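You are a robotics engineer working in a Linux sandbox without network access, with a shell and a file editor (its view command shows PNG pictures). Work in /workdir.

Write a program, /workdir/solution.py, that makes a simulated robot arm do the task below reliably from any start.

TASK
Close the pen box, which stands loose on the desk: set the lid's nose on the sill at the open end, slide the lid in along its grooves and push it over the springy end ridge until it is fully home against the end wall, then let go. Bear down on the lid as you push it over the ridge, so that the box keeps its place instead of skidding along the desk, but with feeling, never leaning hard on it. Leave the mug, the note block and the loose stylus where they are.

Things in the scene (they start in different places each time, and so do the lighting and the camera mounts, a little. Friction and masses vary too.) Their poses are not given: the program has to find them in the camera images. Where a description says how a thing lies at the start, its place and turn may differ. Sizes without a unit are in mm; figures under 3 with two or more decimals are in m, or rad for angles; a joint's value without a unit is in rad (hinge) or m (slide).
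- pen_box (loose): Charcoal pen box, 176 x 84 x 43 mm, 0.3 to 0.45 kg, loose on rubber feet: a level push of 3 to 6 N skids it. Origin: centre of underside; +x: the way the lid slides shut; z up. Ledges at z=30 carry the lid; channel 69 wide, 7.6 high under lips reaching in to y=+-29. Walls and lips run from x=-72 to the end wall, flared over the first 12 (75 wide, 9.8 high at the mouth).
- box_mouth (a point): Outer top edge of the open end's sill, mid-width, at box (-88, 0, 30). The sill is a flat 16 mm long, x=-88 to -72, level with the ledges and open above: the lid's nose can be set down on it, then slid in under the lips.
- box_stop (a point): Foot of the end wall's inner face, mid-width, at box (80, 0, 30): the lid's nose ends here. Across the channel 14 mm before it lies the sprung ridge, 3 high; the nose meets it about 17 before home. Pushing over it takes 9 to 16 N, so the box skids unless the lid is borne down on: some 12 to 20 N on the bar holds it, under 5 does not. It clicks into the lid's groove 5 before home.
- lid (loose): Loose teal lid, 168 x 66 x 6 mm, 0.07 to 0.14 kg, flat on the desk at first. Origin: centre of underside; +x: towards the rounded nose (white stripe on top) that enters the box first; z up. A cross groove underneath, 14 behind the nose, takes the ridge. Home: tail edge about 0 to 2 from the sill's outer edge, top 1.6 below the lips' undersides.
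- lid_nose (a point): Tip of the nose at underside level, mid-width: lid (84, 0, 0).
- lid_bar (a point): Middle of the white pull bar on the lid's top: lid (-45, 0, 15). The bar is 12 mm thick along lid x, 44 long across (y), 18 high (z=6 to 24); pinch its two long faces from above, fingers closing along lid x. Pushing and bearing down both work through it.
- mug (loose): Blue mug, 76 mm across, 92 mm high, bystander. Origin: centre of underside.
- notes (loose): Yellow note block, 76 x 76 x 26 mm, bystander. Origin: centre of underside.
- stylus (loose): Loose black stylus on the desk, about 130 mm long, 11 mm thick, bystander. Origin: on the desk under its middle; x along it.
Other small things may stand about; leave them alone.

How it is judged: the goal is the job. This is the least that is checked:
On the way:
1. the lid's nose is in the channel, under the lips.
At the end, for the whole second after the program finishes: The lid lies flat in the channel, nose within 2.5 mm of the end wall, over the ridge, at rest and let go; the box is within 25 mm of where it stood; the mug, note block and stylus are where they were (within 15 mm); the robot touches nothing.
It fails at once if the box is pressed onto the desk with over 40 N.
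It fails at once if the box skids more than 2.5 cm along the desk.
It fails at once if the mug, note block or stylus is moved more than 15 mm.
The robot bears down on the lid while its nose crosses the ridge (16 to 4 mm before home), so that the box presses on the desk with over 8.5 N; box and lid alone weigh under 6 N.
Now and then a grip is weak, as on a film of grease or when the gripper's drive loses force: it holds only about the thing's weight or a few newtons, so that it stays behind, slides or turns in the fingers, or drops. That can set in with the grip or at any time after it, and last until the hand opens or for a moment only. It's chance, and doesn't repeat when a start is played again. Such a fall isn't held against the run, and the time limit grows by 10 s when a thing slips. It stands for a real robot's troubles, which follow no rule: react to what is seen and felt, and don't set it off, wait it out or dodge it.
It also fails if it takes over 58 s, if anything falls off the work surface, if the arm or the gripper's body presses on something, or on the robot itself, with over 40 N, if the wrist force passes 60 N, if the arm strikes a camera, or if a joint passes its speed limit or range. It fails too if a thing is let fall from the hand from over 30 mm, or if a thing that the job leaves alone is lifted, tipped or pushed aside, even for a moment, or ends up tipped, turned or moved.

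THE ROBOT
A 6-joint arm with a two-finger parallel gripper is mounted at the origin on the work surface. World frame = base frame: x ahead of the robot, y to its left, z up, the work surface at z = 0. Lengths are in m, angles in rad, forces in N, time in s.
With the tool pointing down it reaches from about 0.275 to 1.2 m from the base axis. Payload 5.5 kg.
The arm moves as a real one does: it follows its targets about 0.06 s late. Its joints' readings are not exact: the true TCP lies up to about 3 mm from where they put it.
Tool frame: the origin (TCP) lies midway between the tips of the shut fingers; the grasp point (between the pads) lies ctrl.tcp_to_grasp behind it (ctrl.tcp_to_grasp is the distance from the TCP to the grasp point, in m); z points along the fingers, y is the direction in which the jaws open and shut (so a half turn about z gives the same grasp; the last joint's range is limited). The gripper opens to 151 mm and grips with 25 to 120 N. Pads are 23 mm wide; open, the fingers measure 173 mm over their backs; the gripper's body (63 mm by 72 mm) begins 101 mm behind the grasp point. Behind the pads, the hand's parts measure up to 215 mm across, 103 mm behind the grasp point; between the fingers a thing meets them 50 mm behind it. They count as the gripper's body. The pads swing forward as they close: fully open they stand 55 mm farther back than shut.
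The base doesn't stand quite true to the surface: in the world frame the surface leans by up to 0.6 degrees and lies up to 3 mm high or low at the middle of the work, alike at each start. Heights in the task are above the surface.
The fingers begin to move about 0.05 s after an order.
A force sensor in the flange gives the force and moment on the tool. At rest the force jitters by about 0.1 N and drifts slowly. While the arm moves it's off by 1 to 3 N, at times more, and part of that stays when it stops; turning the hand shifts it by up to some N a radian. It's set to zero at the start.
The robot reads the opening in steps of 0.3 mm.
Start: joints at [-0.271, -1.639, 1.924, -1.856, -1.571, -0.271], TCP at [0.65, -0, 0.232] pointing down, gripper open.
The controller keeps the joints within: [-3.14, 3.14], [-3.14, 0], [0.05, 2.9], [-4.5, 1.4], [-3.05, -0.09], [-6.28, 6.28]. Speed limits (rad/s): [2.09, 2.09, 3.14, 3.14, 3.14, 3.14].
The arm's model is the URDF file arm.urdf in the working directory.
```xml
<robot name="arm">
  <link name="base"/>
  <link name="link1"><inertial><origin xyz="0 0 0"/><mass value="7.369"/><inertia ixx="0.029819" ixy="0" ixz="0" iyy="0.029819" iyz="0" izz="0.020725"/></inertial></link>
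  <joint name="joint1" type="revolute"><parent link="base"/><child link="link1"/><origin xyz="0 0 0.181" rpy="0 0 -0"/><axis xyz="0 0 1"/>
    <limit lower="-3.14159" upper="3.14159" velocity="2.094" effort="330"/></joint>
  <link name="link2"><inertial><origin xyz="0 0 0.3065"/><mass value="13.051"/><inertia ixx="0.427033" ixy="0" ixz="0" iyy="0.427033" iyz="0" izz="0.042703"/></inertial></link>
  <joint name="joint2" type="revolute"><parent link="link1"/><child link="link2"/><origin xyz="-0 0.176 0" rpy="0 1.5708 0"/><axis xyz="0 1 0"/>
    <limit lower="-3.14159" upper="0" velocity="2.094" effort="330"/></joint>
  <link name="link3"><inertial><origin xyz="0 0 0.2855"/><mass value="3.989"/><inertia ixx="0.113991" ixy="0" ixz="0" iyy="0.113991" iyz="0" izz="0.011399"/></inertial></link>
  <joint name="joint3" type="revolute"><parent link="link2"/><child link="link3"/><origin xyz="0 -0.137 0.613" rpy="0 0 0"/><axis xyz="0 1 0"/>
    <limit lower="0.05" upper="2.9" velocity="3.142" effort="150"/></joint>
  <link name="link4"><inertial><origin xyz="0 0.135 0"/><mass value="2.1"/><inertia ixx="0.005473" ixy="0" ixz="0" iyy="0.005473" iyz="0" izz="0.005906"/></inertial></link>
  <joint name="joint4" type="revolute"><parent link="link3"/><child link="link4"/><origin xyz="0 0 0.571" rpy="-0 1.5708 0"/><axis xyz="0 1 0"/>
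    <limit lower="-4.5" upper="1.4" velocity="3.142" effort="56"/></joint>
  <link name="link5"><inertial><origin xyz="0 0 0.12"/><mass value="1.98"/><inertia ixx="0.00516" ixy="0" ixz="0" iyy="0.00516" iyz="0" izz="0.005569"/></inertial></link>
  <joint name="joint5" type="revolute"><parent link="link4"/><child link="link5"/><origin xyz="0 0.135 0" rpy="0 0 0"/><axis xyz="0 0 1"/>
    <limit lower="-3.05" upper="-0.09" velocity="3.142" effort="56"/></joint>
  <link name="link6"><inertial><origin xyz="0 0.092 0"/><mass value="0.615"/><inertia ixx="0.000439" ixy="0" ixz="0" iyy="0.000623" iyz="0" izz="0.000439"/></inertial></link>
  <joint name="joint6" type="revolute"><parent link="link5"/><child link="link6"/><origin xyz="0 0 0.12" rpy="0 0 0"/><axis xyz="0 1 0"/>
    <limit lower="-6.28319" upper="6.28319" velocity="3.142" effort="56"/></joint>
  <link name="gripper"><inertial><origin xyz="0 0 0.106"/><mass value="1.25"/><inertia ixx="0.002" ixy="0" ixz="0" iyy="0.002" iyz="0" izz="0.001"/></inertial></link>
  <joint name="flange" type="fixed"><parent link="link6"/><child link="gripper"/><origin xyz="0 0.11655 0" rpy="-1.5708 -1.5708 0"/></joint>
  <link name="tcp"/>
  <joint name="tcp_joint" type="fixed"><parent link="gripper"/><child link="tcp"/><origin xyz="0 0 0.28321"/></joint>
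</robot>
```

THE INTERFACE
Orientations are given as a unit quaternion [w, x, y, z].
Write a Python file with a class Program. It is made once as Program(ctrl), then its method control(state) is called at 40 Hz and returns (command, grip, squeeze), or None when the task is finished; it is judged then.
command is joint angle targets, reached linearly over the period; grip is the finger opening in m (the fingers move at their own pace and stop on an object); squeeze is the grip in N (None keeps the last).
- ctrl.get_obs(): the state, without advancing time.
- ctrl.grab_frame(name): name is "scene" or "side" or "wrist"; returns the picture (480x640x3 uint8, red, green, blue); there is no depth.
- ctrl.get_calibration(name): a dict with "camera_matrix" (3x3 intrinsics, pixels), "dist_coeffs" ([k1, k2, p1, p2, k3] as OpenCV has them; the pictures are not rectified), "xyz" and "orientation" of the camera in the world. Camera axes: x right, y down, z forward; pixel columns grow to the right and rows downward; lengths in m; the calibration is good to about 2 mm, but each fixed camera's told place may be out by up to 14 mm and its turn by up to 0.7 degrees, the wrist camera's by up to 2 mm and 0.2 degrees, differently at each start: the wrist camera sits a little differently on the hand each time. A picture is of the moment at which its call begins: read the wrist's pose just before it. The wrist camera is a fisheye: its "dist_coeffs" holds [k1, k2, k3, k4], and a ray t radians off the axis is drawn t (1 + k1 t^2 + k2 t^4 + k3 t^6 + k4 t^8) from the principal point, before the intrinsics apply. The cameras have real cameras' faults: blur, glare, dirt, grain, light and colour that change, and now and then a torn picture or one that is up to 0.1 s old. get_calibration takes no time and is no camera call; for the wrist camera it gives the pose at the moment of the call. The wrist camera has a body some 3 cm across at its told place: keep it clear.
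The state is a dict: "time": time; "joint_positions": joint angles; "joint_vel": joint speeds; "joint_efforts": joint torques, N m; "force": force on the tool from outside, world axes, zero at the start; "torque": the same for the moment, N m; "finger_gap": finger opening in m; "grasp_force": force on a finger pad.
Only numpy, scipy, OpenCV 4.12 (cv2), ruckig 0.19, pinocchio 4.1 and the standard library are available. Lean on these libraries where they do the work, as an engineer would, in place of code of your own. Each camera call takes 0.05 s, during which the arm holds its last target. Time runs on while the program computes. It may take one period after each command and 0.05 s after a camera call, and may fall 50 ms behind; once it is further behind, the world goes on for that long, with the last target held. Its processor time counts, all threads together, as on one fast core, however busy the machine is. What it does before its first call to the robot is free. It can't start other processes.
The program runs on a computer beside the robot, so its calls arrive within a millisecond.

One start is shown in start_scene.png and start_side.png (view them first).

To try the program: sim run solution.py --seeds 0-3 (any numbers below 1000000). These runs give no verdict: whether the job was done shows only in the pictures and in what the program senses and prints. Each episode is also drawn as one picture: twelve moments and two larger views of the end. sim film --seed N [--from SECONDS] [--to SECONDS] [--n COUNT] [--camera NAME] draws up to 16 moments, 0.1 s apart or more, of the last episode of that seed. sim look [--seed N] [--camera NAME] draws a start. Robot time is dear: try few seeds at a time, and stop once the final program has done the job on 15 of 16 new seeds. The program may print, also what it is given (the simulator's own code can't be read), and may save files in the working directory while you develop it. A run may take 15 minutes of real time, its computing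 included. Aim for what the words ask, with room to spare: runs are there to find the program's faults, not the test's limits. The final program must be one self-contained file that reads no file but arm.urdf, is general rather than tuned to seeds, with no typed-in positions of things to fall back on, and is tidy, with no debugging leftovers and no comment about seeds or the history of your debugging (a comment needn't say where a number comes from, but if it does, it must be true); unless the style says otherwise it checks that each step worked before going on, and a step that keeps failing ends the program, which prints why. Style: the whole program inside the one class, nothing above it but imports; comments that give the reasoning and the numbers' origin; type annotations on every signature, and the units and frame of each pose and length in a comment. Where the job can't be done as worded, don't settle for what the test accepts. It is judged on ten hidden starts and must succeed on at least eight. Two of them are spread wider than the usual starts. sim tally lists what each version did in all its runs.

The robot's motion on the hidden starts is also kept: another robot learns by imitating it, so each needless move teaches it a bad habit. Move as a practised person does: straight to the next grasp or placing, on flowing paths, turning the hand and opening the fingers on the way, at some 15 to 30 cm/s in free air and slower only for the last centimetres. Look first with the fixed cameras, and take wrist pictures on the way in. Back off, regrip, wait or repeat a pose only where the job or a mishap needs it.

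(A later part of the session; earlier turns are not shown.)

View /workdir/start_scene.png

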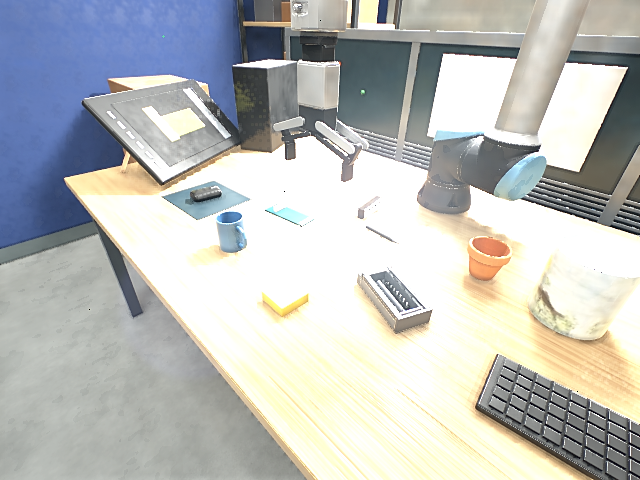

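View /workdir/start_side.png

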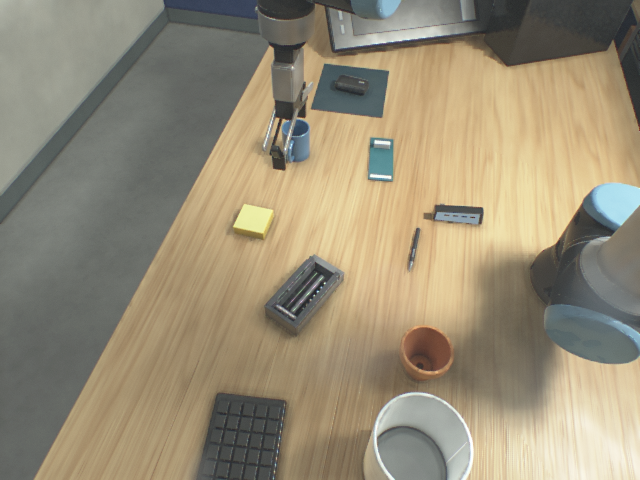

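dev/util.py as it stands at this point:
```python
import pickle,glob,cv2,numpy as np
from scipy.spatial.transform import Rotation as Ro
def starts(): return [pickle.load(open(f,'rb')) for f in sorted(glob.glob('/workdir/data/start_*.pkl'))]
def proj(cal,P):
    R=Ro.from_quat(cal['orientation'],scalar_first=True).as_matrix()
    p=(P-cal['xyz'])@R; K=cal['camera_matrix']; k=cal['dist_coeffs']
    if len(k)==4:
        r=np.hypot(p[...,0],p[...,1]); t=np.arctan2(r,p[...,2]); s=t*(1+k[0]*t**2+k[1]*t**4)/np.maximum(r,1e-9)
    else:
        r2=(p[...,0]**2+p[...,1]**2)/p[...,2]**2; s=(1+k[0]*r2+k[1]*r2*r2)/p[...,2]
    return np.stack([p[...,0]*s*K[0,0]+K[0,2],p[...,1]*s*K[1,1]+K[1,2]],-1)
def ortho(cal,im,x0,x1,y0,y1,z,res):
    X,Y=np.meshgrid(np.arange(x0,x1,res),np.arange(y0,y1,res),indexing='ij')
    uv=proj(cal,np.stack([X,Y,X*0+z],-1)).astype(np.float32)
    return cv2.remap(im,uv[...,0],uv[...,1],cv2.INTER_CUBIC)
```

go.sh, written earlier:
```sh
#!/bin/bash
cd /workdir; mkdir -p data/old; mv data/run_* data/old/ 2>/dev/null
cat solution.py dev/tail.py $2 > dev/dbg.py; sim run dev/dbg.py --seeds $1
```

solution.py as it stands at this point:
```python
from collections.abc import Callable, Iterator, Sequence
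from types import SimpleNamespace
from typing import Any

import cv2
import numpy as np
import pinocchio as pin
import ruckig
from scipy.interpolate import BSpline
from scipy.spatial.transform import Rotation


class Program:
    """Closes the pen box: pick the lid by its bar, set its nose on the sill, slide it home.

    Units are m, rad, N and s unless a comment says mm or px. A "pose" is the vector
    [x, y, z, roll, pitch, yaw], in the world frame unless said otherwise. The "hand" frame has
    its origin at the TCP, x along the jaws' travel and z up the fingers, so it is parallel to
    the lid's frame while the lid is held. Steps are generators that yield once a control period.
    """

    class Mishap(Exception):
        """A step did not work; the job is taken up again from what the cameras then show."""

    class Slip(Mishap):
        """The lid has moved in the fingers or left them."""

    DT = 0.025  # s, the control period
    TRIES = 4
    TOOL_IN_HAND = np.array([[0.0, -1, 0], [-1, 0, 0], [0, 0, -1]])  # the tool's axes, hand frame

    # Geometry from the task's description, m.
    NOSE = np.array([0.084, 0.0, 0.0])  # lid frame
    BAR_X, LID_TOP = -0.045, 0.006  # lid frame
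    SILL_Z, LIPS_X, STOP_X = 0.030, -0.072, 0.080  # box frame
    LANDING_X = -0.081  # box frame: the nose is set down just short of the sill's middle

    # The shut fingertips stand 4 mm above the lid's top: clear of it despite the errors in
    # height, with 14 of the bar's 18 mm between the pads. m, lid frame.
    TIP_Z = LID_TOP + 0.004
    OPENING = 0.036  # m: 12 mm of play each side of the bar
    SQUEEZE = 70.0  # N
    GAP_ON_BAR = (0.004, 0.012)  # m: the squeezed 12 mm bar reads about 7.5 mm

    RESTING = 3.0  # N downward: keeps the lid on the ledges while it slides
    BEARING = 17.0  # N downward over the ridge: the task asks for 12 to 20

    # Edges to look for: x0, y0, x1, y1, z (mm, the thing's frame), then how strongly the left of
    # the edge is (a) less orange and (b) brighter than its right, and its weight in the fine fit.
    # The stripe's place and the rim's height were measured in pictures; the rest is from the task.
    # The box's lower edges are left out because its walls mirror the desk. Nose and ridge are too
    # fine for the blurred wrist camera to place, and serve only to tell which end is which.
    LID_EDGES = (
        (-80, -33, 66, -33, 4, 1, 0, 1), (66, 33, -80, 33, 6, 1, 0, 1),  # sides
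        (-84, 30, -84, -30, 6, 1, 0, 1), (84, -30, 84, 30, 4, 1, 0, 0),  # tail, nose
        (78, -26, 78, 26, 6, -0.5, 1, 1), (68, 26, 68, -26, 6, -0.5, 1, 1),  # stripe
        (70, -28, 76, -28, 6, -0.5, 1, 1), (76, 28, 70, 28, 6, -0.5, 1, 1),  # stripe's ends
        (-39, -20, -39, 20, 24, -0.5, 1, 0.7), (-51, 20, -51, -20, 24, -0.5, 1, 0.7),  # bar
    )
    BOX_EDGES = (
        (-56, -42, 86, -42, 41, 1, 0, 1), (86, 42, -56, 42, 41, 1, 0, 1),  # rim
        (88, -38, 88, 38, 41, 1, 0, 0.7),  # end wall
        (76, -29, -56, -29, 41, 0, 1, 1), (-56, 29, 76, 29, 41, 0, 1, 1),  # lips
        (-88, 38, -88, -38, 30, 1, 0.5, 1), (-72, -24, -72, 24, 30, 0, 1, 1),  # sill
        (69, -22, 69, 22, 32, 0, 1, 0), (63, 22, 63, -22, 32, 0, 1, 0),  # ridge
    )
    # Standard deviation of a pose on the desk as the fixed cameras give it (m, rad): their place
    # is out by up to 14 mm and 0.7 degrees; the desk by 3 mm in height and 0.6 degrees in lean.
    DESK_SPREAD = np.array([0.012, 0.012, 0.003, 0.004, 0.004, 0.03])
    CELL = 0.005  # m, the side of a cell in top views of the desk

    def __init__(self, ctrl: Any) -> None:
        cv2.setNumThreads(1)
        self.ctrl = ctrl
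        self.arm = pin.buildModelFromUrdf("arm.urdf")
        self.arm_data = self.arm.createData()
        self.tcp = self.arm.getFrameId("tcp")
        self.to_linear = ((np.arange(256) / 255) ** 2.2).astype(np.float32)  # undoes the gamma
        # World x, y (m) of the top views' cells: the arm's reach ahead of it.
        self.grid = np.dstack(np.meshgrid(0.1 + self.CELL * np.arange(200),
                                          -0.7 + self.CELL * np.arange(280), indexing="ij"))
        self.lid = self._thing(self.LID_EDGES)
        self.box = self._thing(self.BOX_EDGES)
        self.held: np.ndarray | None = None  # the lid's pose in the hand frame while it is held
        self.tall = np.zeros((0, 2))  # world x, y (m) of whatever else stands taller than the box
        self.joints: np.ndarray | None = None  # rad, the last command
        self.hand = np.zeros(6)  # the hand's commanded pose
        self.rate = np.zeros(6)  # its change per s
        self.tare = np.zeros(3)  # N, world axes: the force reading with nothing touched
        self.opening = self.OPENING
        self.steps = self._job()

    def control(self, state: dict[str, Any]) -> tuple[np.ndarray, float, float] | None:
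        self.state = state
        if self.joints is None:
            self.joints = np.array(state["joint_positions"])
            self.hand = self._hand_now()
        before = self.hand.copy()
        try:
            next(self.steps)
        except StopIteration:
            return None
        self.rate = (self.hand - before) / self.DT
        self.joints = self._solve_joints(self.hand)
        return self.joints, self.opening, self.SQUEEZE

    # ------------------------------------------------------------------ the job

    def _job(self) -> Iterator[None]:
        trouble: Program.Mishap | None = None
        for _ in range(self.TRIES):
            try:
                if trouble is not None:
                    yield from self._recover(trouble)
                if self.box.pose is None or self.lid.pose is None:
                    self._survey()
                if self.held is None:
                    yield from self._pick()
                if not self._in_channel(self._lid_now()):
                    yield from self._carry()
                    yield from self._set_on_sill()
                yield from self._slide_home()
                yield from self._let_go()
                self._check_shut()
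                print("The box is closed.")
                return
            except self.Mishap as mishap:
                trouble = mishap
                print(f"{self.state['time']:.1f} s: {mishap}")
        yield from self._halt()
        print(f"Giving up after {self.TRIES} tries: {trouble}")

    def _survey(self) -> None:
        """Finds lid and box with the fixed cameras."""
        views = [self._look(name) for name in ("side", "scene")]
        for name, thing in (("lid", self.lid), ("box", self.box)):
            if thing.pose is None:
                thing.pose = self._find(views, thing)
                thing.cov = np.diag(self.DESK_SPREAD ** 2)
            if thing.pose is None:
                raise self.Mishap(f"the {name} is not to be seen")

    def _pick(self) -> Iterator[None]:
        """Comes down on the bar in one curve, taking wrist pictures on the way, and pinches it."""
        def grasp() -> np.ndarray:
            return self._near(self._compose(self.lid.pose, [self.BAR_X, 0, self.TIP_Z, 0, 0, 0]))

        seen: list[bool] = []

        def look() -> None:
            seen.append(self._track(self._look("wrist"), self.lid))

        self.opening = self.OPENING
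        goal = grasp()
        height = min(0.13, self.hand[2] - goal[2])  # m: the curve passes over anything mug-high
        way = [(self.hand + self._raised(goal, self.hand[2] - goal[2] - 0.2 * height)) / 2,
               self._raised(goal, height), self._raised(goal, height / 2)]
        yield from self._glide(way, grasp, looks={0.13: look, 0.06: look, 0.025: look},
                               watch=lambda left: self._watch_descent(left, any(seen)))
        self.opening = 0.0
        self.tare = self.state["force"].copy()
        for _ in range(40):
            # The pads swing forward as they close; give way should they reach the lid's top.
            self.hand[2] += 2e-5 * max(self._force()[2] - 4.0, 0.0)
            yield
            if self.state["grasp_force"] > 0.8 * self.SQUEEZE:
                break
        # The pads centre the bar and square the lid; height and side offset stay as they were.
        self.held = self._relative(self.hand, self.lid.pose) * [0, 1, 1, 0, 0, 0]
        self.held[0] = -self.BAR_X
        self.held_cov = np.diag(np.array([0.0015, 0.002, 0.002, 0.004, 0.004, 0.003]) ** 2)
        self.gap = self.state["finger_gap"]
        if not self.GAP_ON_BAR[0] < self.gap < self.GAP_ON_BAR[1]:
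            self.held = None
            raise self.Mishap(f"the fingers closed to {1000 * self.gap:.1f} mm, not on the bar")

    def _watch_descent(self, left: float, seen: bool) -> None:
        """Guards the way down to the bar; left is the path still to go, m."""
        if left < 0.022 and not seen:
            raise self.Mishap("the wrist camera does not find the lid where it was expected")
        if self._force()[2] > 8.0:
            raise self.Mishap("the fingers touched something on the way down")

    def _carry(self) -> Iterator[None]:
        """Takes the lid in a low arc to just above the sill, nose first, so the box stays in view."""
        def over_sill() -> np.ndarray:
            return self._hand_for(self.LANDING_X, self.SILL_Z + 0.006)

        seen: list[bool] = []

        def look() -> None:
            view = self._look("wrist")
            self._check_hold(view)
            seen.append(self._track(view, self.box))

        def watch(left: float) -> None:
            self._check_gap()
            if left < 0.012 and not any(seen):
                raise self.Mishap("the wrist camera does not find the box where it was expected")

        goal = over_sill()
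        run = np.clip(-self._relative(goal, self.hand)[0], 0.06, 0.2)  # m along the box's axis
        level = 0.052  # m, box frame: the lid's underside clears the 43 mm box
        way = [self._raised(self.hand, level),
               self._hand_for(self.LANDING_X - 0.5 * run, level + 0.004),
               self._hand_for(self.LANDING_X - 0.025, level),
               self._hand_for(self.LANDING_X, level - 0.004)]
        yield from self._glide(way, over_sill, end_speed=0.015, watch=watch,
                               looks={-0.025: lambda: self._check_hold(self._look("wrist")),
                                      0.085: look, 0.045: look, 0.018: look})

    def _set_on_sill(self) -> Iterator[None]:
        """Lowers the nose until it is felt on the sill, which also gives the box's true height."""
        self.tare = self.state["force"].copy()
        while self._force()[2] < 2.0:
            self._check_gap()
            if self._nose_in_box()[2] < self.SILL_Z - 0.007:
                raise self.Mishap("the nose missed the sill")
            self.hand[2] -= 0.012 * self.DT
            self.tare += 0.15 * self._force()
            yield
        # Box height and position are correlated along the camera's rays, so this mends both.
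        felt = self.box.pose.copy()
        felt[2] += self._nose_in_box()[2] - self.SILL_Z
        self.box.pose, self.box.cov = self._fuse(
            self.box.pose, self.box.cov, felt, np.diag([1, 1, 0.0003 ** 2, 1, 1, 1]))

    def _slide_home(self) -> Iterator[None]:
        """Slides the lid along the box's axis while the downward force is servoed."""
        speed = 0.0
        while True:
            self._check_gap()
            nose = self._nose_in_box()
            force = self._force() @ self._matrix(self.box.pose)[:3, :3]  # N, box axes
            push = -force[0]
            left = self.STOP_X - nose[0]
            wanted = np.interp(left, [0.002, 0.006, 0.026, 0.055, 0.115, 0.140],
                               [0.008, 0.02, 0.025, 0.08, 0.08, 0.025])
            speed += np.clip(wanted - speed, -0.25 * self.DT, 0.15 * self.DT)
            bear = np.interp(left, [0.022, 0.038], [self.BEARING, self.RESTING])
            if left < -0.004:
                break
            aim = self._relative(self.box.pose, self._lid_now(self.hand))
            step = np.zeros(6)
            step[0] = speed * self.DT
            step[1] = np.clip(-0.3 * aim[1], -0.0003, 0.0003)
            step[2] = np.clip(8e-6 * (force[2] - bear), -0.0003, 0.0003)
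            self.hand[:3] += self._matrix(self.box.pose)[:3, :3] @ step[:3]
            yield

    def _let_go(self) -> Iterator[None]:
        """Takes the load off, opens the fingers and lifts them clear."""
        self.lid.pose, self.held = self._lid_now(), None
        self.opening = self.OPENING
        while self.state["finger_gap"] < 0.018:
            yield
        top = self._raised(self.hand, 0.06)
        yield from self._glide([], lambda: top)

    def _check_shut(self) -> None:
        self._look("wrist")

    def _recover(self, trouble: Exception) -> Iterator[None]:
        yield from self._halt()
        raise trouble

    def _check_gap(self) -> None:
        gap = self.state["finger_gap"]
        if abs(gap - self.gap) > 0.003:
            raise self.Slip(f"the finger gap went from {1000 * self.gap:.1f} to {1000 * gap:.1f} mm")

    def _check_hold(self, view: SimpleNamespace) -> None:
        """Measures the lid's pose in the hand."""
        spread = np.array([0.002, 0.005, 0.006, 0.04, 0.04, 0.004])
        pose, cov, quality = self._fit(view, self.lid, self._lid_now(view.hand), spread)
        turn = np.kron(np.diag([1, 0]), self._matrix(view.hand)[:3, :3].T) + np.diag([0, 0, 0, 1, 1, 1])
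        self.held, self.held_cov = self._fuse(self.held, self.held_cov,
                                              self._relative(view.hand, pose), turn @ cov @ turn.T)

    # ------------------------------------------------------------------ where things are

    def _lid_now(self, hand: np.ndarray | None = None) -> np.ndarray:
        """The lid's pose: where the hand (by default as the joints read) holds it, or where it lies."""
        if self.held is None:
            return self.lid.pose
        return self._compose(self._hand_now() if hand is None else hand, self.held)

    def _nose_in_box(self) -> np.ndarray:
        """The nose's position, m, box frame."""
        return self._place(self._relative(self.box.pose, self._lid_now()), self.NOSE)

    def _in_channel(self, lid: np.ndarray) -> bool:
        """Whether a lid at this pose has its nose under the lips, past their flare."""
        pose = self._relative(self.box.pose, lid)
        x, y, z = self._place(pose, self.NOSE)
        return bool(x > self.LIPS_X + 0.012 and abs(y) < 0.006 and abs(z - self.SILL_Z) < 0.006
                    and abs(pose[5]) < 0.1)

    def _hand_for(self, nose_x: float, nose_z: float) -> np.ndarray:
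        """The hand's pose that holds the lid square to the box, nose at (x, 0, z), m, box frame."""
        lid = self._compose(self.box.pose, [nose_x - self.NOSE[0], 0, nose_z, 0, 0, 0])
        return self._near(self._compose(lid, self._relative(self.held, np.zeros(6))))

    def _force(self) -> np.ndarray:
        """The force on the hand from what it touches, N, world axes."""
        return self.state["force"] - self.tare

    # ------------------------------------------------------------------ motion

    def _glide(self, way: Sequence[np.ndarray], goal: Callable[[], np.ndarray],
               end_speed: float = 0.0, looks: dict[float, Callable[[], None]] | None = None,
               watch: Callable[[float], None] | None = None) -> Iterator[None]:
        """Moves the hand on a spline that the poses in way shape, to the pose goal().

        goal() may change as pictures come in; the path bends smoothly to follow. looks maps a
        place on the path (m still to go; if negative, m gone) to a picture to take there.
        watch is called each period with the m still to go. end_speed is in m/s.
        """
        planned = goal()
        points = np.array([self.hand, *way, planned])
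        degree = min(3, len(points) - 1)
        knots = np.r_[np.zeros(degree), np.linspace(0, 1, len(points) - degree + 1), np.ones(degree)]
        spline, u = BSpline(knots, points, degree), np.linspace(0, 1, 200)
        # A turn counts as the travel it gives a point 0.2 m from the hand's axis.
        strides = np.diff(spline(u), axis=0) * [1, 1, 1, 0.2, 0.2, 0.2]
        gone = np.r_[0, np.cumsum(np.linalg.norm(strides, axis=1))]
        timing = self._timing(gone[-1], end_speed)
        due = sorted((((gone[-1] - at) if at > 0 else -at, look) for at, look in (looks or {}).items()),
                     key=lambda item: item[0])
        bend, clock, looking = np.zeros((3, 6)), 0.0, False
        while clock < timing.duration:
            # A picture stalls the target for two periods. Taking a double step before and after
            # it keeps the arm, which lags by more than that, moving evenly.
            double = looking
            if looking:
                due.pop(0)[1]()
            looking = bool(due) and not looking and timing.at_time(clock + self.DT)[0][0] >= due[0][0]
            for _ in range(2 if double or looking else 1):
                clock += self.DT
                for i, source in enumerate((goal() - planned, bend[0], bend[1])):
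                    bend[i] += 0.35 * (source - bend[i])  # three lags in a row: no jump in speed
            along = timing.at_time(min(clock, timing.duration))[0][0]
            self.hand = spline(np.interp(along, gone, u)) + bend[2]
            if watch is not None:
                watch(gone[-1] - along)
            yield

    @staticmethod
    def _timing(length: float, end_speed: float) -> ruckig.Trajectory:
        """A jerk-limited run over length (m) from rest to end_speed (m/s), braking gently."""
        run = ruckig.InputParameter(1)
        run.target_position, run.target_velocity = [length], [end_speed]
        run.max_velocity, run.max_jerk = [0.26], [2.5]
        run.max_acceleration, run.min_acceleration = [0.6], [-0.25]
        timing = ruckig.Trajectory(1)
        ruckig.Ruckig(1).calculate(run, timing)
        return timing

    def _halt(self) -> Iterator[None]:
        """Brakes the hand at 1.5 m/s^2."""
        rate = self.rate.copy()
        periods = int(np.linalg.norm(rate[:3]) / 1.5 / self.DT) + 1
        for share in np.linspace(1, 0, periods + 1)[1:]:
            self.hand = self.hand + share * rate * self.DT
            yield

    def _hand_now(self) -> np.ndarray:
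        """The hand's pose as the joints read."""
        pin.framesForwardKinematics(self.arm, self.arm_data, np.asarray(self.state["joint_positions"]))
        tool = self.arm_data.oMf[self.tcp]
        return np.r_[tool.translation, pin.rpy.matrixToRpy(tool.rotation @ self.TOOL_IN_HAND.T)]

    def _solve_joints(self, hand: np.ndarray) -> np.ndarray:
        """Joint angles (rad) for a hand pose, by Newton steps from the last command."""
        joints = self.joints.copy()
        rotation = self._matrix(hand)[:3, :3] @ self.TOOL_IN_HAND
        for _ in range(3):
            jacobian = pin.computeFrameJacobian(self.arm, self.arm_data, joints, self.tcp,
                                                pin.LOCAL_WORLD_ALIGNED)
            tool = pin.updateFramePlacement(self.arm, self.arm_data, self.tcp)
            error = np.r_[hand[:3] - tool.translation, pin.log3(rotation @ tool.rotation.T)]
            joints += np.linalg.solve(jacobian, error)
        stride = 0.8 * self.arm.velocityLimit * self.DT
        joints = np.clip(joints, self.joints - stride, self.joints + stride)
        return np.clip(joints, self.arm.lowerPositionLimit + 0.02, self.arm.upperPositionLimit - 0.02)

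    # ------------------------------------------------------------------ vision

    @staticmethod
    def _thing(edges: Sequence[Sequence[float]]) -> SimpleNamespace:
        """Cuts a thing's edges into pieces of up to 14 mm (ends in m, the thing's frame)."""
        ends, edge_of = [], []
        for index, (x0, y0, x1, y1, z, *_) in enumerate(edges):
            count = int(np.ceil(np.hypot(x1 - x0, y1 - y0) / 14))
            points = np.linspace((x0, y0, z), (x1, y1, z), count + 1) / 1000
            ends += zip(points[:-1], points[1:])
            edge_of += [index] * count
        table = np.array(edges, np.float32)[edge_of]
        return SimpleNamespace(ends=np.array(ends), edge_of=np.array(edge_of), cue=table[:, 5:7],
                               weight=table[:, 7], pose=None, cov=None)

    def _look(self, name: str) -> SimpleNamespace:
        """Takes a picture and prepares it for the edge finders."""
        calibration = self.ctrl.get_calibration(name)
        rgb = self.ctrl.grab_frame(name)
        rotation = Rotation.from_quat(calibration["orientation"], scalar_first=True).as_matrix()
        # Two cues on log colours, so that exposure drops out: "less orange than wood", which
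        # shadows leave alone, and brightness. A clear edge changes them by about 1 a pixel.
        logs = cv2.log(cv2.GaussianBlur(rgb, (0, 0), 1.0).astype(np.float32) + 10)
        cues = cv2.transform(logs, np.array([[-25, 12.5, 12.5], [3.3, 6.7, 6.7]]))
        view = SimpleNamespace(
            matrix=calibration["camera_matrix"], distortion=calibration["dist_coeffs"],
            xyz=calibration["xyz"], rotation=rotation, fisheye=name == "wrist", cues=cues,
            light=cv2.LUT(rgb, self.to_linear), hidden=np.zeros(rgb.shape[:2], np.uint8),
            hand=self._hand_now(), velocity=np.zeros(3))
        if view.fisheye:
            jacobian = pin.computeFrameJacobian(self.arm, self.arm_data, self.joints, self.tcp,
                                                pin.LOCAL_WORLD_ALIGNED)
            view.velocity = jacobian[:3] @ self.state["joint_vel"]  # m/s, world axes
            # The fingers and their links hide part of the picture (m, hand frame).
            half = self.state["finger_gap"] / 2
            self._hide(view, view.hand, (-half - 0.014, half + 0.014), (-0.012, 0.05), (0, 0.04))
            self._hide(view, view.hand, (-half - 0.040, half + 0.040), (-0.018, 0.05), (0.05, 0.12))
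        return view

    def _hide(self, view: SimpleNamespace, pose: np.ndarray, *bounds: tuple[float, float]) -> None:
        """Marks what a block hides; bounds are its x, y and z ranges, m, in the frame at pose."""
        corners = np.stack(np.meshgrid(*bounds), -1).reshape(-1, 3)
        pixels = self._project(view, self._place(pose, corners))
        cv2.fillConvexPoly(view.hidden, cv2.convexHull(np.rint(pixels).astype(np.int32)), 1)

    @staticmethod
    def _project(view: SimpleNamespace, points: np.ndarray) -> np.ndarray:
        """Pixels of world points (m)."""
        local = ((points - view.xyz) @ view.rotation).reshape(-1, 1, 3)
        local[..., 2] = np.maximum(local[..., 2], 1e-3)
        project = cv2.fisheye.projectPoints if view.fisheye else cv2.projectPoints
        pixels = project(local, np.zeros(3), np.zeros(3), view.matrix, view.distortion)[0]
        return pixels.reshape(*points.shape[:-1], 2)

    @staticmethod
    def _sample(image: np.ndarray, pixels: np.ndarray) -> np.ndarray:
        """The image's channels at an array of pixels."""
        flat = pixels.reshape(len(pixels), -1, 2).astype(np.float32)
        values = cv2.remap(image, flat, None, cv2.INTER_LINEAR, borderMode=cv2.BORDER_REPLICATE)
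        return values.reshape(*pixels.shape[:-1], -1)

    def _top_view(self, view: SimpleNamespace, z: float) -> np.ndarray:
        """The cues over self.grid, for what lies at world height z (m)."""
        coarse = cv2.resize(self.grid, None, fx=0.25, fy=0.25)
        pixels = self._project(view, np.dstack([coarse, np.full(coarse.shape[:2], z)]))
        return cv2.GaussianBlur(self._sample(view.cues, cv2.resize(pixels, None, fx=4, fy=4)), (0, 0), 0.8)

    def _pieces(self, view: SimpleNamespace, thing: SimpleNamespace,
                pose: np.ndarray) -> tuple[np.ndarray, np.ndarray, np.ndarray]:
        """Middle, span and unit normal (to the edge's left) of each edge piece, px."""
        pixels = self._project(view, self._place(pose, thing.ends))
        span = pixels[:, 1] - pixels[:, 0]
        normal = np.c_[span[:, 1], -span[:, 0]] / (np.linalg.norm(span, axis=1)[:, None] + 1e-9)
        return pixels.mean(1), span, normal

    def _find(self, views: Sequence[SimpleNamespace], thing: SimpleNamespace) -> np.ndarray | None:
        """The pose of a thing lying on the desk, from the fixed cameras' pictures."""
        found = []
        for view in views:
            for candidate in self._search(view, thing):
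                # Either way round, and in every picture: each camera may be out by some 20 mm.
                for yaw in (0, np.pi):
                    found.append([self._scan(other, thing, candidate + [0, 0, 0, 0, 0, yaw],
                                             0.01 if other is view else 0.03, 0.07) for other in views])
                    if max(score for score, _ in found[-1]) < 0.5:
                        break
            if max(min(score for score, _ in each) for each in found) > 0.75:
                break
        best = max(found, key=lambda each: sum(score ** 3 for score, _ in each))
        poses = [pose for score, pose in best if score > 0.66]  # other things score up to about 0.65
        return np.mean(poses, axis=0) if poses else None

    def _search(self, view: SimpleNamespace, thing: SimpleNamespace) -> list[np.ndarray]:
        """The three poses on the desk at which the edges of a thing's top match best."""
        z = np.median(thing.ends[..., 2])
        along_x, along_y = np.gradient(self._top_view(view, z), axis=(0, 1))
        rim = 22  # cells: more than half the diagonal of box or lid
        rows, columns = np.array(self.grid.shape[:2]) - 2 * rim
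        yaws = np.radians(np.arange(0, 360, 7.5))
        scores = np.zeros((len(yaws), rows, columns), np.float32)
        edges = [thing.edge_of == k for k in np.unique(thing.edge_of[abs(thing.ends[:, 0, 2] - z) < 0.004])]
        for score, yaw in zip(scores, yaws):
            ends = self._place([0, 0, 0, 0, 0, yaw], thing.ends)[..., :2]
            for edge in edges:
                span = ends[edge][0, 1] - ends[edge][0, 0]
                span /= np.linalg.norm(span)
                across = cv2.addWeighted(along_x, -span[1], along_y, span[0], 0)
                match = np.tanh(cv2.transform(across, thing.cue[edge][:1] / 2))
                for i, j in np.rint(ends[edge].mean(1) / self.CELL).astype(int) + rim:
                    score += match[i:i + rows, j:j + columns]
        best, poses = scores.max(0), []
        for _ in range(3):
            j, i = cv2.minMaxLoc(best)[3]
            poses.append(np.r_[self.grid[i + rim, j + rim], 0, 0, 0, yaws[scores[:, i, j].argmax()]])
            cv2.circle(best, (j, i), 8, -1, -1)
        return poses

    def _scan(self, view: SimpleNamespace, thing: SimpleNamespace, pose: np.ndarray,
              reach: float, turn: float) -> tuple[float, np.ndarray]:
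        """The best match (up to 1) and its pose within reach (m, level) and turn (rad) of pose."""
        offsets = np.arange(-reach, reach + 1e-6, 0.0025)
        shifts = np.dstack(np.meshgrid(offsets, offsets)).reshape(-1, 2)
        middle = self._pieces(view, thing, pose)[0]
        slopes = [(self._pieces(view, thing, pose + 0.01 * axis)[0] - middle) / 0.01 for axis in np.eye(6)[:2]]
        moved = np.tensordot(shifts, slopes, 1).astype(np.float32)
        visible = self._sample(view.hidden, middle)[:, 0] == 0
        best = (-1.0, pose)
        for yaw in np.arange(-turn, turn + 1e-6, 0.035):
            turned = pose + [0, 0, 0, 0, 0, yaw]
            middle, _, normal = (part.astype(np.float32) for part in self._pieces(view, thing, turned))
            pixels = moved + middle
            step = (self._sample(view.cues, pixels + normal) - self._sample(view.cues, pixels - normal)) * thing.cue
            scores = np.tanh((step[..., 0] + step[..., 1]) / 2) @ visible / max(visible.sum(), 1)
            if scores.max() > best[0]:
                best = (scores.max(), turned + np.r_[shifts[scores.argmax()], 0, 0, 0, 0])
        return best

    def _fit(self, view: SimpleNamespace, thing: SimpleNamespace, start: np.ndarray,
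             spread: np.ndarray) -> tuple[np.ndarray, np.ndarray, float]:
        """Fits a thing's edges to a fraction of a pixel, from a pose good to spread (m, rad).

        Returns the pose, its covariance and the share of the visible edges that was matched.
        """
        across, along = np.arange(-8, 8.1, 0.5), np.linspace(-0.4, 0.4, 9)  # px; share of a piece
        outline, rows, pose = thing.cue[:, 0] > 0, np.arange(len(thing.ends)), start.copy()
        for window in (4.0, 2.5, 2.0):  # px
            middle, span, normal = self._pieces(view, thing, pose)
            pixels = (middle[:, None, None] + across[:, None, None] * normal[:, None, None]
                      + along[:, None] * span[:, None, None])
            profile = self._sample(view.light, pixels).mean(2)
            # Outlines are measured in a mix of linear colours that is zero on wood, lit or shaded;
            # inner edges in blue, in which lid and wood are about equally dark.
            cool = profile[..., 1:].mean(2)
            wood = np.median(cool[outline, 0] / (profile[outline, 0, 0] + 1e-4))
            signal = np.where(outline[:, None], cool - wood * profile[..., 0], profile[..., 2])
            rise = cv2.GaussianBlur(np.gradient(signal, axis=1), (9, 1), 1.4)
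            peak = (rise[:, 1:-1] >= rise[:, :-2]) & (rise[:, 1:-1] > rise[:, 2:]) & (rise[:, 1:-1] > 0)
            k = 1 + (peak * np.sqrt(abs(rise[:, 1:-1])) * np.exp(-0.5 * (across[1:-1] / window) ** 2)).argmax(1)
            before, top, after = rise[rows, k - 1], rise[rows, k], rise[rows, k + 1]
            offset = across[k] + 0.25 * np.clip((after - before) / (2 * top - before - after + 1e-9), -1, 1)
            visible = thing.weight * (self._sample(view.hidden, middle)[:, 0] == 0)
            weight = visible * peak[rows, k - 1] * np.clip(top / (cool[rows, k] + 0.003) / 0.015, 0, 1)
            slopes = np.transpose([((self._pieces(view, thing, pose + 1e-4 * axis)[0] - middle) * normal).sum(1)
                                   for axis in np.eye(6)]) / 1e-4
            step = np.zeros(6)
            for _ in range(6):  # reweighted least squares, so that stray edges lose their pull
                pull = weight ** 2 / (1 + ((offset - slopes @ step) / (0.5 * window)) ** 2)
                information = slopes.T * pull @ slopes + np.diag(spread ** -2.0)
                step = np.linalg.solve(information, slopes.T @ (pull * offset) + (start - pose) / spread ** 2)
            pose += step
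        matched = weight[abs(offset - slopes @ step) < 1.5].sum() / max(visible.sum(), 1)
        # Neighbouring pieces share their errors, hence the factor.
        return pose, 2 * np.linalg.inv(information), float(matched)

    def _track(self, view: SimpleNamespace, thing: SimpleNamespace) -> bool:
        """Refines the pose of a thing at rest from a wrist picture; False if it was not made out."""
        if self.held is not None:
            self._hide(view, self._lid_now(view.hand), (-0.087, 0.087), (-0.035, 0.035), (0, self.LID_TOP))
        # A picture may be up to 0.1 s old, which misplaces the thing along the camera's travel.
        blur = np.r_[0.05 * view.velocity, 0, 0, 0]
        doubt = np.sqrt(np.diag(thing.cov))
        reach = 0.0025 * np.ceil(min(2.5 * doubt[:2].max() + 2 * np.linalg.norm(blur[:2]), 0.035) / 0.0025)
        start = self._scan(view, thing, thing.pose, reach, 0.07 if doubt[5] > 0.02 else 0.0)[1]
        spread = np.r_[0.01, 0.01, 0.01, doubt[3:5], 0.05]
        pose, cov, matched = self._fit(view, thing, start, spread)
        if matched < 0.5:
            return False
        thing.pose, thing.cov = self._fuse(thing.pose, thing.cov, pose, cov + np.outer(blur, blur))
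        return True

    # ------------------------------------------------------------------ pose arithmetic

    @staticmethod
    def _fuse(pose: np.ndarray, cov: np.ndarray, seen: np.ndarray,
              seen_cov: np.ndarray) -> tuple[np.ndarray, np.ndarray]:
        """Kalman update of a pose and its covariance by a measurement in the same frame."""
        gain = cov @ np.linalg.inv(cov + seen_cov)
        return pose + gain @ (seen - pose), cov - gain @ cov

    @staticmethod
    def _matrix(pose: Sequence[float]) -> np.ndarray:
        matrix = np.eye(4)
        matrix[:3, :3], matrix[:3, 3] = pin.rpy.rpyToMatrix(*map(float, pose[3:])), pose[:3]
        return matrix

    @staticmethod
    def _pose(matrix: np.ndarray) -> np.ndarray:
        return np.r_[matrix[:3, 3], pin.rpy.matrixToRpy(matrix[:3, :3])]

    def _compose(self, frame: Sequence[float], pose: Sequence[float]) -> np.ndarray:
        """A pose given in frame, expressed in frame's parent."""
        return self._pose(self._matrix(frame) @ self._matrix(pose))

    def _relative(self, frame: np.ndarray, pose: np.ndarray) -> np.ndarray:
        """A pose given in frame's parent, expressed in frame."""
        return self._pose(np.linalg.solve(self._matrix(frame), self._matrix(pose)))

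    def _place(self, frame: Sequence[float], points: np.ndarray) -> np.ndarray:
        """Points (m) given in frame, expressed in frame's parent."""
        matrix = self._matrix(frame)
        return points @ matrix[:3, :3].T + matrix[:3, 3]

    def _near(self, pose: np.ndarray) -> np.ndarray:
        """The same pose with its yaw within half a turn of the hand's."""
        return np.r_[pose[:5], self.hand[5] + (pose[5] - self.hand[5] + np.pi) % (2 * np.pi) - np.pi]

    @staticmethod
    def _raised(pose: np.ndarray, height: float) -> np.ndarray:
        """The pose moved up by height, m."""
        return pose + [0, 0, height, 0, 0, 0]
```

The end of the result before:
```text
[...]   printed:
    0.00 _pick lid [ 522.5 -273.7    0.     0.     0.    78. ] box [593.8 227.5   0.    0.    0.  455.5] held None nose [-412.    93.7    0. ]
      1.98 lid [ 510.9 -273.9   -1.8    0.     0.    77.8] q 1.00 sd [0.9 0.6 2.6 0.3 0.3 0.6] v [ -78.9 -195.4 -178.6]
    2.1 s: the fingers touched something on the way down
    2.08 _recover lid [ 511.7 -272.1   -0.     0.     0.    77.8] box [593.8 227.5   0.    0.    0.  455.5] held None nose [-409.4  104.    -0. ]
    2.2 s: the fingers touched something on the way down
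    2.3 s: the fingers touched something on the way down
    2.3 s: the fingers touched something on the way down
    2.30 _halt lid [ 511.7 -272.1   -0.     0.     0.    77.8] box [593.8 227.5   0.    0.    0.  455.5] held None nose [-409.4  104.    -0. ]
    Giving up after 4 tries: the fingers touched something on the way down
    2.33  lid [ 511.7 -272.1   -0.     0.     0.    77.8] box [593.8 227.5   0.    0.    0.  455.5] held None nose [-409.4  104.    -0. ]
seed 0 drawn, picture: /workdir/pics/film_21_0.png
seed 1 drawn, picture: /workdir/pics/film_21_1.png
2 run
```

```bash
cd /workdir/dev; cat > lg.py <<'E'
from util import *; import sys
np.set_printoptions(precision=2,suppress=True,linewidth=220)
def runs(d='../data'): return [pickle.load(open(f,'rb')) for f in sorted(glob.glob(d+'/run_*.pkl'))]
if __name__=='__main__':
    L,M,P=runs()[int(sys.argv[1])]; a,b,k=float(sys.argv[2]),float(sys.argv[3]),int(sys.argv[4])
    for i in range(1,len(L),k):
        r=L[i]
        if a<=r[0]<=b: print('%.3f %-8s'%(r[0],M[i][1:9]),'cz %.2f z %.2f v %3.0f'%(r[3]*1e3,r[9]*1e3,np.linalg.norm(r[7:10]-L[i-1][7:10])/(r[0]-L[i-1][0])*1e3),'nose',r[13:16]*1e3,'F',r[16:19].round(1),'M',r[19:22],'gap %.1f %.0f'%(r[22]*1e3,r[23]))
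E
python3 lg.py 0 0 3 1 | cut -c1-50,70-150
```

```text
0.350 pick     cz 232.00 z 232.00 v   0 nose [-412] F [0.2 0.1 0.2] M [-0.  0. -0.] gap 150.9 0
0.375 pick     cz 231.99 z 231.98 v   1 nose [-412] F [-0.   0.2 -0.1] M [-0.   -0.01 -0.  ] gap 150.9 0
0.400 pick     cz 231.97 z 232.00 v   3 nose [-412] F [ 0.1 -0.3  0.1] M [-0.   -0.02  0.  ] gap 148.9 0
0.425 pick     cz 231.94 z 231.95 v   5 nose [-412] F [ 0.4 -0.  -0.1] M [-0.02 -0.03  0.  ] gap 146.5 0
0.450 pick     cz 231.89 z 232.02 v   7 nose [-412] F [0.5 0.  0.4] M [-0.03 -0.06  0.  ] gap 143.7 0
0.475 pick     cz 231.83 z 231.98 v  11 nose [-412] F [ 0.8 -0.3  0.2] M [-0.03 -0.08  0.  ] gap 140.6 0
0.500 pick     cz 231.75 z 231.94 v  17 nose [-412] F [ 1.  -0.4  0.5] M [-0.04 -0.09  0.  ] gap 137.5 0
0.525 pick     cz 231.64 z 231.86 v  25 nose [-412] F [ 1.3 -0.3  0.4] M [-0.05 -0.11  0.  ] gap 134.5 0
0.550 pick     cz 231.50 z 231.86 v  35 nose [-412] F [ 1.4 -0.6  0.7] M [-0.06 -0.14  0.  ] gap 130.7 0
0.575 pick     cz 231.33 z 231.76 v  44 nose [-412] F [ 1.5 -1.1  0.9] M [-0.06 -0.15  0.  ] gap 126.9 0
0.600 pick     cz 231.12 z 231.60 v  58 nose [-412] F [ 1.3 -0.8 -0.1] M [-0.07 -0.17  0.01] gap 122.8 0
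0.625 pick     cz 230.88 z 231.47 v  72 nose [-412] F [ 1.9 -0.9 -0.1] M [-0.08 -0.18  0.01] gap 118.7 0
0.650 pick     cz 230.60 z 231.30 v  88 nose [-412] F [ 1.9 -0.9 -0.6] M [-0.08 -0.18  0.02] gap 114.2 0
0.675 pick     cz 230.28 z 231.08 v 102 nose [-412] F [ 1.8 -0.2 -0.6] M [-0.08 -0.19  0.  ] gap 109.8 0
0.700 pick     cz 229.91 z 230.86 v 117 nose [-412] F [ 1.4 -0.7 -1.1] M [-0.07 -0.18  0.  ] gap 105.0 0
0.725 pick     cz 229.50 z 230.57 v 130 nose [-412] F [ 1.3 -0.2 -1.9] M [-0.07 -0.18  0.  ] gap 99.8 0
0.750 pick     cz 229.03 z 230.24 v 147 nose [-412] F [ 2.3 -0.8 -1.8] M [-0.07 -0.18  0.01] gap 94.7 0
0.775 pick     cz 228.50 z 229.92 v 162 nose [-412] F [ 2.2 -0.7 -1.7] M [-0.08 -0.18  0.01] gap 89.5 0
0.800 pick     cz 227.92 z 229.45 v 177 nose [-412] F [ 0.8 -0.3 -0. ] M [-0.08 -0.17  0.01] gap 84.7 0
0.825 pick     cz 227.29 z 228.93 v 193 nose [-412] F [ 1.5 -0.3 -0.5] M [-0.08 -0.16  0.02] gap 80.6 0
0.850 pick     cz 226.60 z 228.43 v 205 nose [-412] F [ 0.6  0.1 -0.3] M [-0.08 -0.14  0.  ] gap 76.5 0
0.875 pick     cz 225.85 z 227.79 v 216 nose [-412] F [ 1.2  0.  -0.2] M [-0.05 -0.13  0.01] gap 72.4 0
0.900 pick     cz 225.05 z 227.14 v 227 nose [-412] F [ 1.5 -0.4  0.1] M [-0.06 -0.11  0.01] gap 68.6 0
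0.925 pick     cz 224.20 z 226.48 v 237 nose [-412] F [ 1.2  0.7 -1. ] M [-0.04 -0.08  0.01] gap 64.5 0
0.950 pick     cz 223.30 z 225.81 v 244 nose [-412] F [ 1.  -0.4 -0. ] M [-0.04 -0.07  0.02] gap 60.4 0
0.975 pick     cz 222.35 z 224.98 v 249 nose [-412] F [ 0.4 -1.3 -0.3] M [-0.04 -0.05  0.01] gap 56.6 0
1.000 pick     cz 221.36 z 224.06 v 257 nose [-412] F [-0.1 -0.1  1.4] M [-0.02 -0.02  0.  ] gap 52.5 0
1.025 pick     cz 220.32 z 223.19 v 255 nose [-412] F [0.1 0.6 0.1] M [-0.02 -0.01  0.01] gap 48.4 0
1.050 pick     cz 219.24 z 222.26 v 259 nose [-412] F [-0.2  1.   1.1] M [-0.01 -0.    0.  ] gap 44.6 0
1.075 pick     cz 218.11 z 221.21 v 258 nose [-412] F [1.1 1.1 0.6] M [0.   0.   0.01] gap 40.5 0
1.100 pick     cz 216.93 z 220.24 v 259 nose [-412] F [ 0.1  1.2 -0.2] M [0.01 0.01 0.01] gap 37.0 0
1.125 pick     cz 215.70 z 219.11 v 259 nose [-412] F [ 0.3  0.3 -0.3] M [0.   0.01 0.01] gap 36.0 0
1.150 pick     cz 214.42 z 217.92 v 259 nose [-412] F [-0.5  1.3 -1.5] M [0.   0.   0.01] gap 36.0 0
1.175 pick     cz 213.09 z 216.81 v 260 nose [-412] F [ 0.2  1.5 -1.3] M [-0.01  0.01  0.01] gap 36.0 0
1.200 pick     cz 211.70 z 215.54 v 258 nose [-412] F [ 0.3  0.1 -0.3] M [-0.01  0.01  0.  ] gap 36.0 0
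1.225 pick     cz 210.26 z 214.24 v 258 nose [-412] F [0.3 1.  0.5] M [-0.    0.01  0.01] gap 36.0 0
1.250 pick     cz 208.76 z 212.90 v 257 nose [-412] F [ 0.2 -0.1  0.5] M [-0.    0.01  0.01] gap 36.0 0
1.275 pick     cz 207.19 z 211.51 v 259 nose [-412] F [ 1.2 -0.3  1. ] M [0.   0.01 0.01] gap 36.0 0
1.300 pick     cz 205.57 z 210.05 v 259 nose [-412] F [0.1 0.7 2.1] M [-0.01  0.01  0.01] gap 36.0 0
1.325 pick     cz 203.88 z 208.58 v 258 nose [-412] F [ 0.5 -0.3  1. ] M [-0.01  0.01  0.  ] gap 36.0 0
1.350 pick     cz 202.12 z 207.00 v 257 nose [-412] F [-0.   0.3  0.7] M [0.   0.01 0.  ] gap 36.0 0
1.375 pick     cz 200.29 z 205.36 v 257 nose [-412] F [ 1.2 -0.6  1. ] M [ 0.    0.02 -0.  ] gap 36.0 0
1.400 pick     cz 198.39 z 203.66 v 260 nose [-412] F [ 0.5 -0.7 -0.2] M [ 0.    0.01 -0.  ] gap 36.0 0
1.425 pick     cz 196.41 z 201.92 v 258 nose [-412] F [ 1.4 -1.9 -0.5] M [0.   0.01 0.01] gap 36.0 0
1.450 pick     cz 194.36 z 200.05 v 259 nose [-412] F [ 1.3 -1.3 -0.5] M [0.   0.02 0.01] gap 36.0 0
1.475 pick     cz 192.22 z 198.13 v 259 nose [-412] F [ 1.3 -0.6  0.7] M [-0.    0.02  0.01] gap 36.0 0
1.500 pick     cz 190.00 z 196.19 v 258 nose [-412] F [-0.1  0.2 -0.1] M [0.   0.01 0.  ] gap 36.0 0
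1.525 pick     cz 187.68 z 194.08 v 256 nose [-412] F [ 0.2 -0.2  0.7] M [-0.    0.01  0.01] gap 36.0 0
1.550 pick     cz 185.28 z 191.95 v 260 nose [-412] F [0.9 0.3 0.5] M [0.   0.02 0.01] gap 36.0 0
1.575 pick     cz 182.78 z 189.72 v 259 nose [-412] F [ 1.2  0.6 -1. ] M [-0.    0.02  0.  ] gap 36.0 0
1.600 pick     cz 180.18 z 187.40 v 258 nose [-412] F [ 1.6  1.3 -1.1] M [-0.    0.03  0.  ] gap 36.0 0
1.625 pick     cz 177.48 z 184.95 v 260 nose [-412] F [ 0.9  1.1 -0.4] M [-0.01  0.02 -0.  ] gap 36.0 0
1.650 pick     cz 174.66 z 182.45 v 257 nose [-412] F [ 1.5  1.4 -0.1] M [ 0.01  0.03 -0.  ] gap 36.0 0
1.675 pick     cz 171.73 z 179.85 v 259 nose [-412] F [0.5 1.8 0.5] M [ 0.01  0.03 -0.  ] gap 36.0 0
1.700 pick     cz 168.68 z 177.16 v 258 nose [-412] F [-0.9  1.2 -0.1] M [-0.    0.04 -0.01] gap 36.0 0
1.725 pick     cz 165.51 z 174.28 v 259 nose [-412] F [-0.5  1.3  0.3] M [ 0.    0.03 -0.  ] gap 36.0 0
1.750 pick     cz 162.20 z 171.35 v 259 nose [-412] F [ 0.2  1.  -0.2] M [ 0.01  0.04 -0.  ] gap 36.0 0
1.775 pick     cz 158.76 z 168.28 v 258 nose [-412] F [0.3 1.5 0.3] M [ 0.01  0.04 -0.  ] gap 36.0 0
1.800 pick     cz 155.17 z 165.00 v 260 nose [-412] F [0.7 1.6 1.8] M [0.   0.04 0.01] gap 36.0 0
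1.825 pick     cz 151.43 z 161.68 v 258 nose [-412] F [0.7 0.2 2. ] M [ 0.    0.05 -0.  ] gap 36.0 0
1.850 pick     cz 147.54 z 158.23 v 259 nose [-412] F [ 0.6 -0.2  3.1] M [0.01 0.05 0.01] gap 36.0 0
1.875 pick     cz 143.48 z 154.64 v 258 nose [-412] F [0.7 0.2 2.3] M [0.   0.06 0.  ] gap 36.0 0
1.900 pick     cz 139.26 z 150.89 v 258 nose [-412] F [ 0.1 -0.2  1.8] M [ 0.01  0.06 -0.  ] gap 36.0 0
1.925 pick     cz 134.88 z 146.98 v 260 nose [-412] F [-0.2 -0.6  1.3] M [-0.    0.07  0.01] gap 36.0 0
1.950 pick     cz 125.71 z 142.91 v 258 nose [-412] F [ 0.7 -0.8 -0. ] M [ 0.01  0.09 -0.01] gap 36.0 0
1.975 pick     cz 116.13 z 138.49 v 266 nose [-409] F [4.2 0.8 3.1] M [ 0.07 -0.65  0.  ] gap 36.0 0
2.050 pick     cz 111.23 z 125.01 v 244 nose [-409] F [ 4.8  1.1 -1.1] M [ 0.2  -0.86 -0.  ] gap 36.0 0
2.075 recover  cz 102.09 z 121.46 v 192 nose [-409] F [ 3.9 -3.7  9.4] M [-0.62 -0.6  -0.  ] gap 36.0 0
2.100 recover  cz 98.59 z 116.46 v 270 nose [-409. F [ 0.6 -1.2  2.1] M [-0.27 -0.06 -0.  ] gap 36.0 0
2.125 recover  cz 95.80 z 109.97 v 323 nose [-409. F [-1.  -0.2  3.5] M [-0.35  0.44 -0.01] gap 36.0 0
2.150 recover  cz 93.70 z 103.52 v 312 nose [-409. F [-2.1  2.3 -6.4] M [ 0.33  0.67 -0.  ] gap 36.0 0
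2.175 recover  cz 92.30 z 98.32 v 245 nose [-409.4F [-0.3  1.2 -5.4] M [ 0.37  0.34 -0.  ] gap 36.0 0
2.200 recover  cz 91.60 z 94.91 v 162 nose [-409.4F [-0.7  1.1 -4.5] M [ 0.27  0.23 -0.01] gap 36.0 0
2.225 recover  cz 91.60 z 92.76 v 106 nose [-409.4F [-0.4 -0.1 -2.4] M [0.16 0.25 0.  ] gap 36.0 0
2.250 recover  cz 91.60 z 91.37 v  67 nose [-409.4F [-0.8  0.4 -2.2] M [0.15 0.23 0.01] gap 36.0 0
2.275 recover  cz 91.60 z 90.76 v  30 nose [-409.4F [-0.4  0.5 -1.3] M [0.12 0.13 0.  ] gap 36.0 0
2.300 halt     cz 91.60 z 90.72 v   7 nose [-409.4F [ 0.3  0.3 -0.5] M [0.04 0.05 0.  ] gap 36.0 0
2.325          cz 91.60 z 90.82 v   7 nose [-409.4F [0.  0.5 0.1] M [ 0.    0.01 -0.  ] gap 36.0 0
```

```bash
cd /workdir; sed -i 's/looks={0.13: look, 0.06: look, 0.025: look}/looks={0.08: look, 0.04: look, 0.018: look}/; s/if left < 0.022 and not seen/if left < 0.025 and not seen/; s/self._force()\[2\] > 8.0/self._force()[2] > 12.0/; s/bend\[i\] += 0.35/bend[i] += 0.3/' solution.py; dev/go.sh 0-1
```

```text
seed 0: ran (12.4 s, 0.28 s of it while the program computed)
  peaks (forces smoothed over 0.04 s; joint_speed as a share of its limit): {'wrist_N': 19.74, 'joint_speed': 0.3}
  printed:
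    0.00 _pick lid [ 611.3 -127.5    0.     0.     0.   111.5] box [553.8 182.5   0.    0.    0.  434. ] held None nose [-215.5  -89.6    0. ]
      1.70 lid [ 616.1 -134.9   -6.2   -0.     0.   111.7] q 0.79 sd [0.8 0.6 2.6 0.3 0.3 0.7] v [   4.9  -46.4 -213.5]
      1.95 lid [ 617.2 -134.     2.    -0.    -0.   111.9] q 0.77 sd [0.7 0.5 2.  0.3 0.3 0.6] v [  22.8  -28.5 -158. ]
      2.12 lid [ 617.4 -134.1    2.2   -0.    -0.   111.9] q 0.78 sd [0.7 0.6 1.8 0.2 0.2 0.5] v [   9.4   -7.7 -112.6]
    2.80 _carry lid [ 617.  -134.     0.6   -0.    -0.   111.8] box [553.8 182.5   0.    0.    0.  434. ] held [ 45.   -0.  -10.3   0.   -0.    0. ] nose [-220.6  -96.8    0.7]
      3.23 lid [ 44.2  -0.5 -10.9  -1.5  -0.3  -0. ] q 0.78 sd [0.8 0.8 2.1 2.  1.8 0.3] v [-77.4  47.5 131.7]
      4.00 lid [44.9 -1.4 -6.8 -1.  -1.7 -0. ] q 0.70 sd [0.9 0.8 2.1 2.4 1.8 0.3] v [-141.6  121.7   -2.2]
      4.00 box [557.9 180.2  -1.4   0.    0.  433.8] q 0.85 sd [0.9 2.4 2.7 0.3 0.3 0.6] v [-141.6  121.7   -2.2]
      4.22 lid [45.1 -1.4 -6.9 -0.6 -1.3  0. ] q 0.74 sd [0.8 0.8 2.1 2.1 1.8 0.3] v [-41.2 137.7 -20.5]
      4.22 box [557.8 180.6  -3.1   0.    0.  434.3] q 0.82 sd [0.6 2.  2.5 0.3 0.3 0.5] v [-41.2 137.7 -20.5]
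      4.45 lid [44.4 -1.  -8.5 -0.2 -0.9  0. ] q 0.72 sd [0.9 0.8 2.3 2.  1.8 0.3] v [ 42.8  96.2 -36.6]
      4.45 box [557.6 182.7  -6.7   0.    0.1 433.9] q 0.84 sd [0.6 1.9 2.2 0.2 0.2 0.5] v [ 42.8  96.2 -36.6]
    4.80 _set_on_sill lid [ 617.  -134.     0.6   -0.    -0.   111.8] box [558.1 180.5  -3.4   0.    0.  434. ] held [45.  -1.  -8.  -0.  -0.1  0. ] nose [-81.    0.3  36.8]
    5.17 _slide_home lid [ 617.  -134.     0.6   -0.    -0.   111.8] box [558.4 178.8  -1.1  -0.    0.  434. ] held [45.  -1.  -8.  -0.  -0.1  0. ] nose [-79.5   0.8  30.1]
    9.88 _let_go lid [559.1 178.8  21.6  -0.1   0.1  74. ] box [558.4 178.8  -1.1  -0.    0.  434. ] held None nose [84.1 -0.7 22.7]
    The box is closed.
    11.05  lid [559.1 178.8  21.6  -0.1   0.1  74. ] box [558.4 178.8  -1.1  -0.    0.  434. ] held None nose [84.1 -0.7 22.7]
seed 1: ran (8.3 s, 0.3 s of it while the program computed)
  peaks (forces smoothed over 0.04 s; joint_speed as a share of its limit): {'wrist_N': 22.77, 'joint_speed': 0.23}
  printed:
    0.00 _pick lid [ 522.5 -273.7    0.     0.     0.    78. ] box [593.8 227.5   0.    0.    0.  455.5] held None nose [-412.    93.7    0. ]
      2.27 lid [ 510.1 -276.7   -9.8    0.     0.    77.8] q 1.00 sd [0.8 0.6 2.1 0.3 0.3 0.6] v [ -20.1  -72.1 -203. ]
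      2.50 lid [ 511.4 -273.7   -1.2    0.     0.    78.2] q 1.00 sd [0.7 0.7 1.9 0.3 0.3 0.6] v [ -43.3  -13.5 -160. ]
      2.70 lid [ 511.2 -273.9   -4.6   -0.     0.    78.2] q 1.00 sd [0.6 0.7 1.6 0.2 0.2 0.5] v [  -6.6   -4.2 -110.4]
    3.38 _carry lid [ 511.3 -273.8   -1.2   -0.     0.    78.1] box [593.8 227.5   0.    0.    0.  455.5] held [ 45.   -0.  -10.4  -0.    0.    0. ] nose [-411.2  104.8   -1.3]
      3.80 lid [ 45.   -0.5 -10.9   0.2  -1.    0. ] q 1.00 sd [0.7 0.7 1.8 1.8 1.7 0.3] v [ 45.2 107.2 124.2]
      4.95 lid [ 44.8  -0.9 -10.1  -0.7  -0.9   0.1] q 1.00 sd [0.7 0.7 1.8 1.8 1.7 0.3] v [ 47.5 222.8  -4. ]
      4.95 box [590.5 222.4   5.    0.   -0.  456.6] q 0.87 sd [1.2 2.4 2.7 0.3 0.3 0.6] v [ 47.5 222.8  -4. ]
      5.17 lid [ 44.9  -1.1 -10.   -1.1  -0.9   0.1] q 1.00 sd [0.7 0.7 1.8 1.8 1.7 0.3] v [ -8.  164.5   0.9]
      5.17 box [589.9 224.2   3.4   0.   -0.  456.7] q 0.90 sd [1.2 1.8 2.5 0.3 0.3 0.6] v [ -8.  164.5   0.9]
      5.38 lid [ 44.9  -0.9 -10.   -0.7  -0.8   0.1] q 1.00 sd [0.7 0.7 1.8 1.8 1.7 0.3] v [ -7.5  99.3 -18.3]
      5.38 box [589.5 227.8   3.6   0.   -0.  456.6] q 0.90 sd [1.1 1.8 2.4 0.2 0.2 0.6] v [ -7.5  99.3 -18.3]
    5.75 _set_on_sill lid [ 511.3 -273.8   -1.2   -0.     0.    78.1] box [589.7 224.4   3.3   0.   -0.  456.6] held [45.1 -0.8 -9.8 -0.  -0.1  0.1] nose [-80.8   0.2  36.3]
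    6.9 s: the nose missed the sill
    6.90 _recover lid [ 511.3 -273.8   -1.2   -0.     0.    78.1] box [589.7 224.4   3.3   0.   -0.  456.6] held [45.1 -0.8 -9.8 -0.  -0.1  0.1] nose [-81.   -0.   22.7]
    6.9 s: the nose missed the sill
    7.0 s: the nose missed the sill
    7.0 s: the nose missed the sill
    6.97 _halt lid [ 511.3 -273.8   -1.2   -0.     0.    78.1] box [589.7 224.4   3.3   0.   -0.  456.6] held [45.1 -0.8 -9.8 -0.  -0.1  0.1] nose [-81.   -0.   22.2]
    Giving up after 4 tries: the nose missed the sill
    7.00  lid [ 511.3 -273.8   -1.2   -0.     0.    78.1] box [589.7 224.4   3.3   0.   -0.  456.6] held [45.1 -0.8 -9.8 -0.  -0.1  0.1] nose [-81.1  -0.1  22.2]
seed 0 drawn, picture: /workdir/pics/film_23_0.png
seed 1 drawn, picture: /workdir/pics/film_23_1.png
2 run
```

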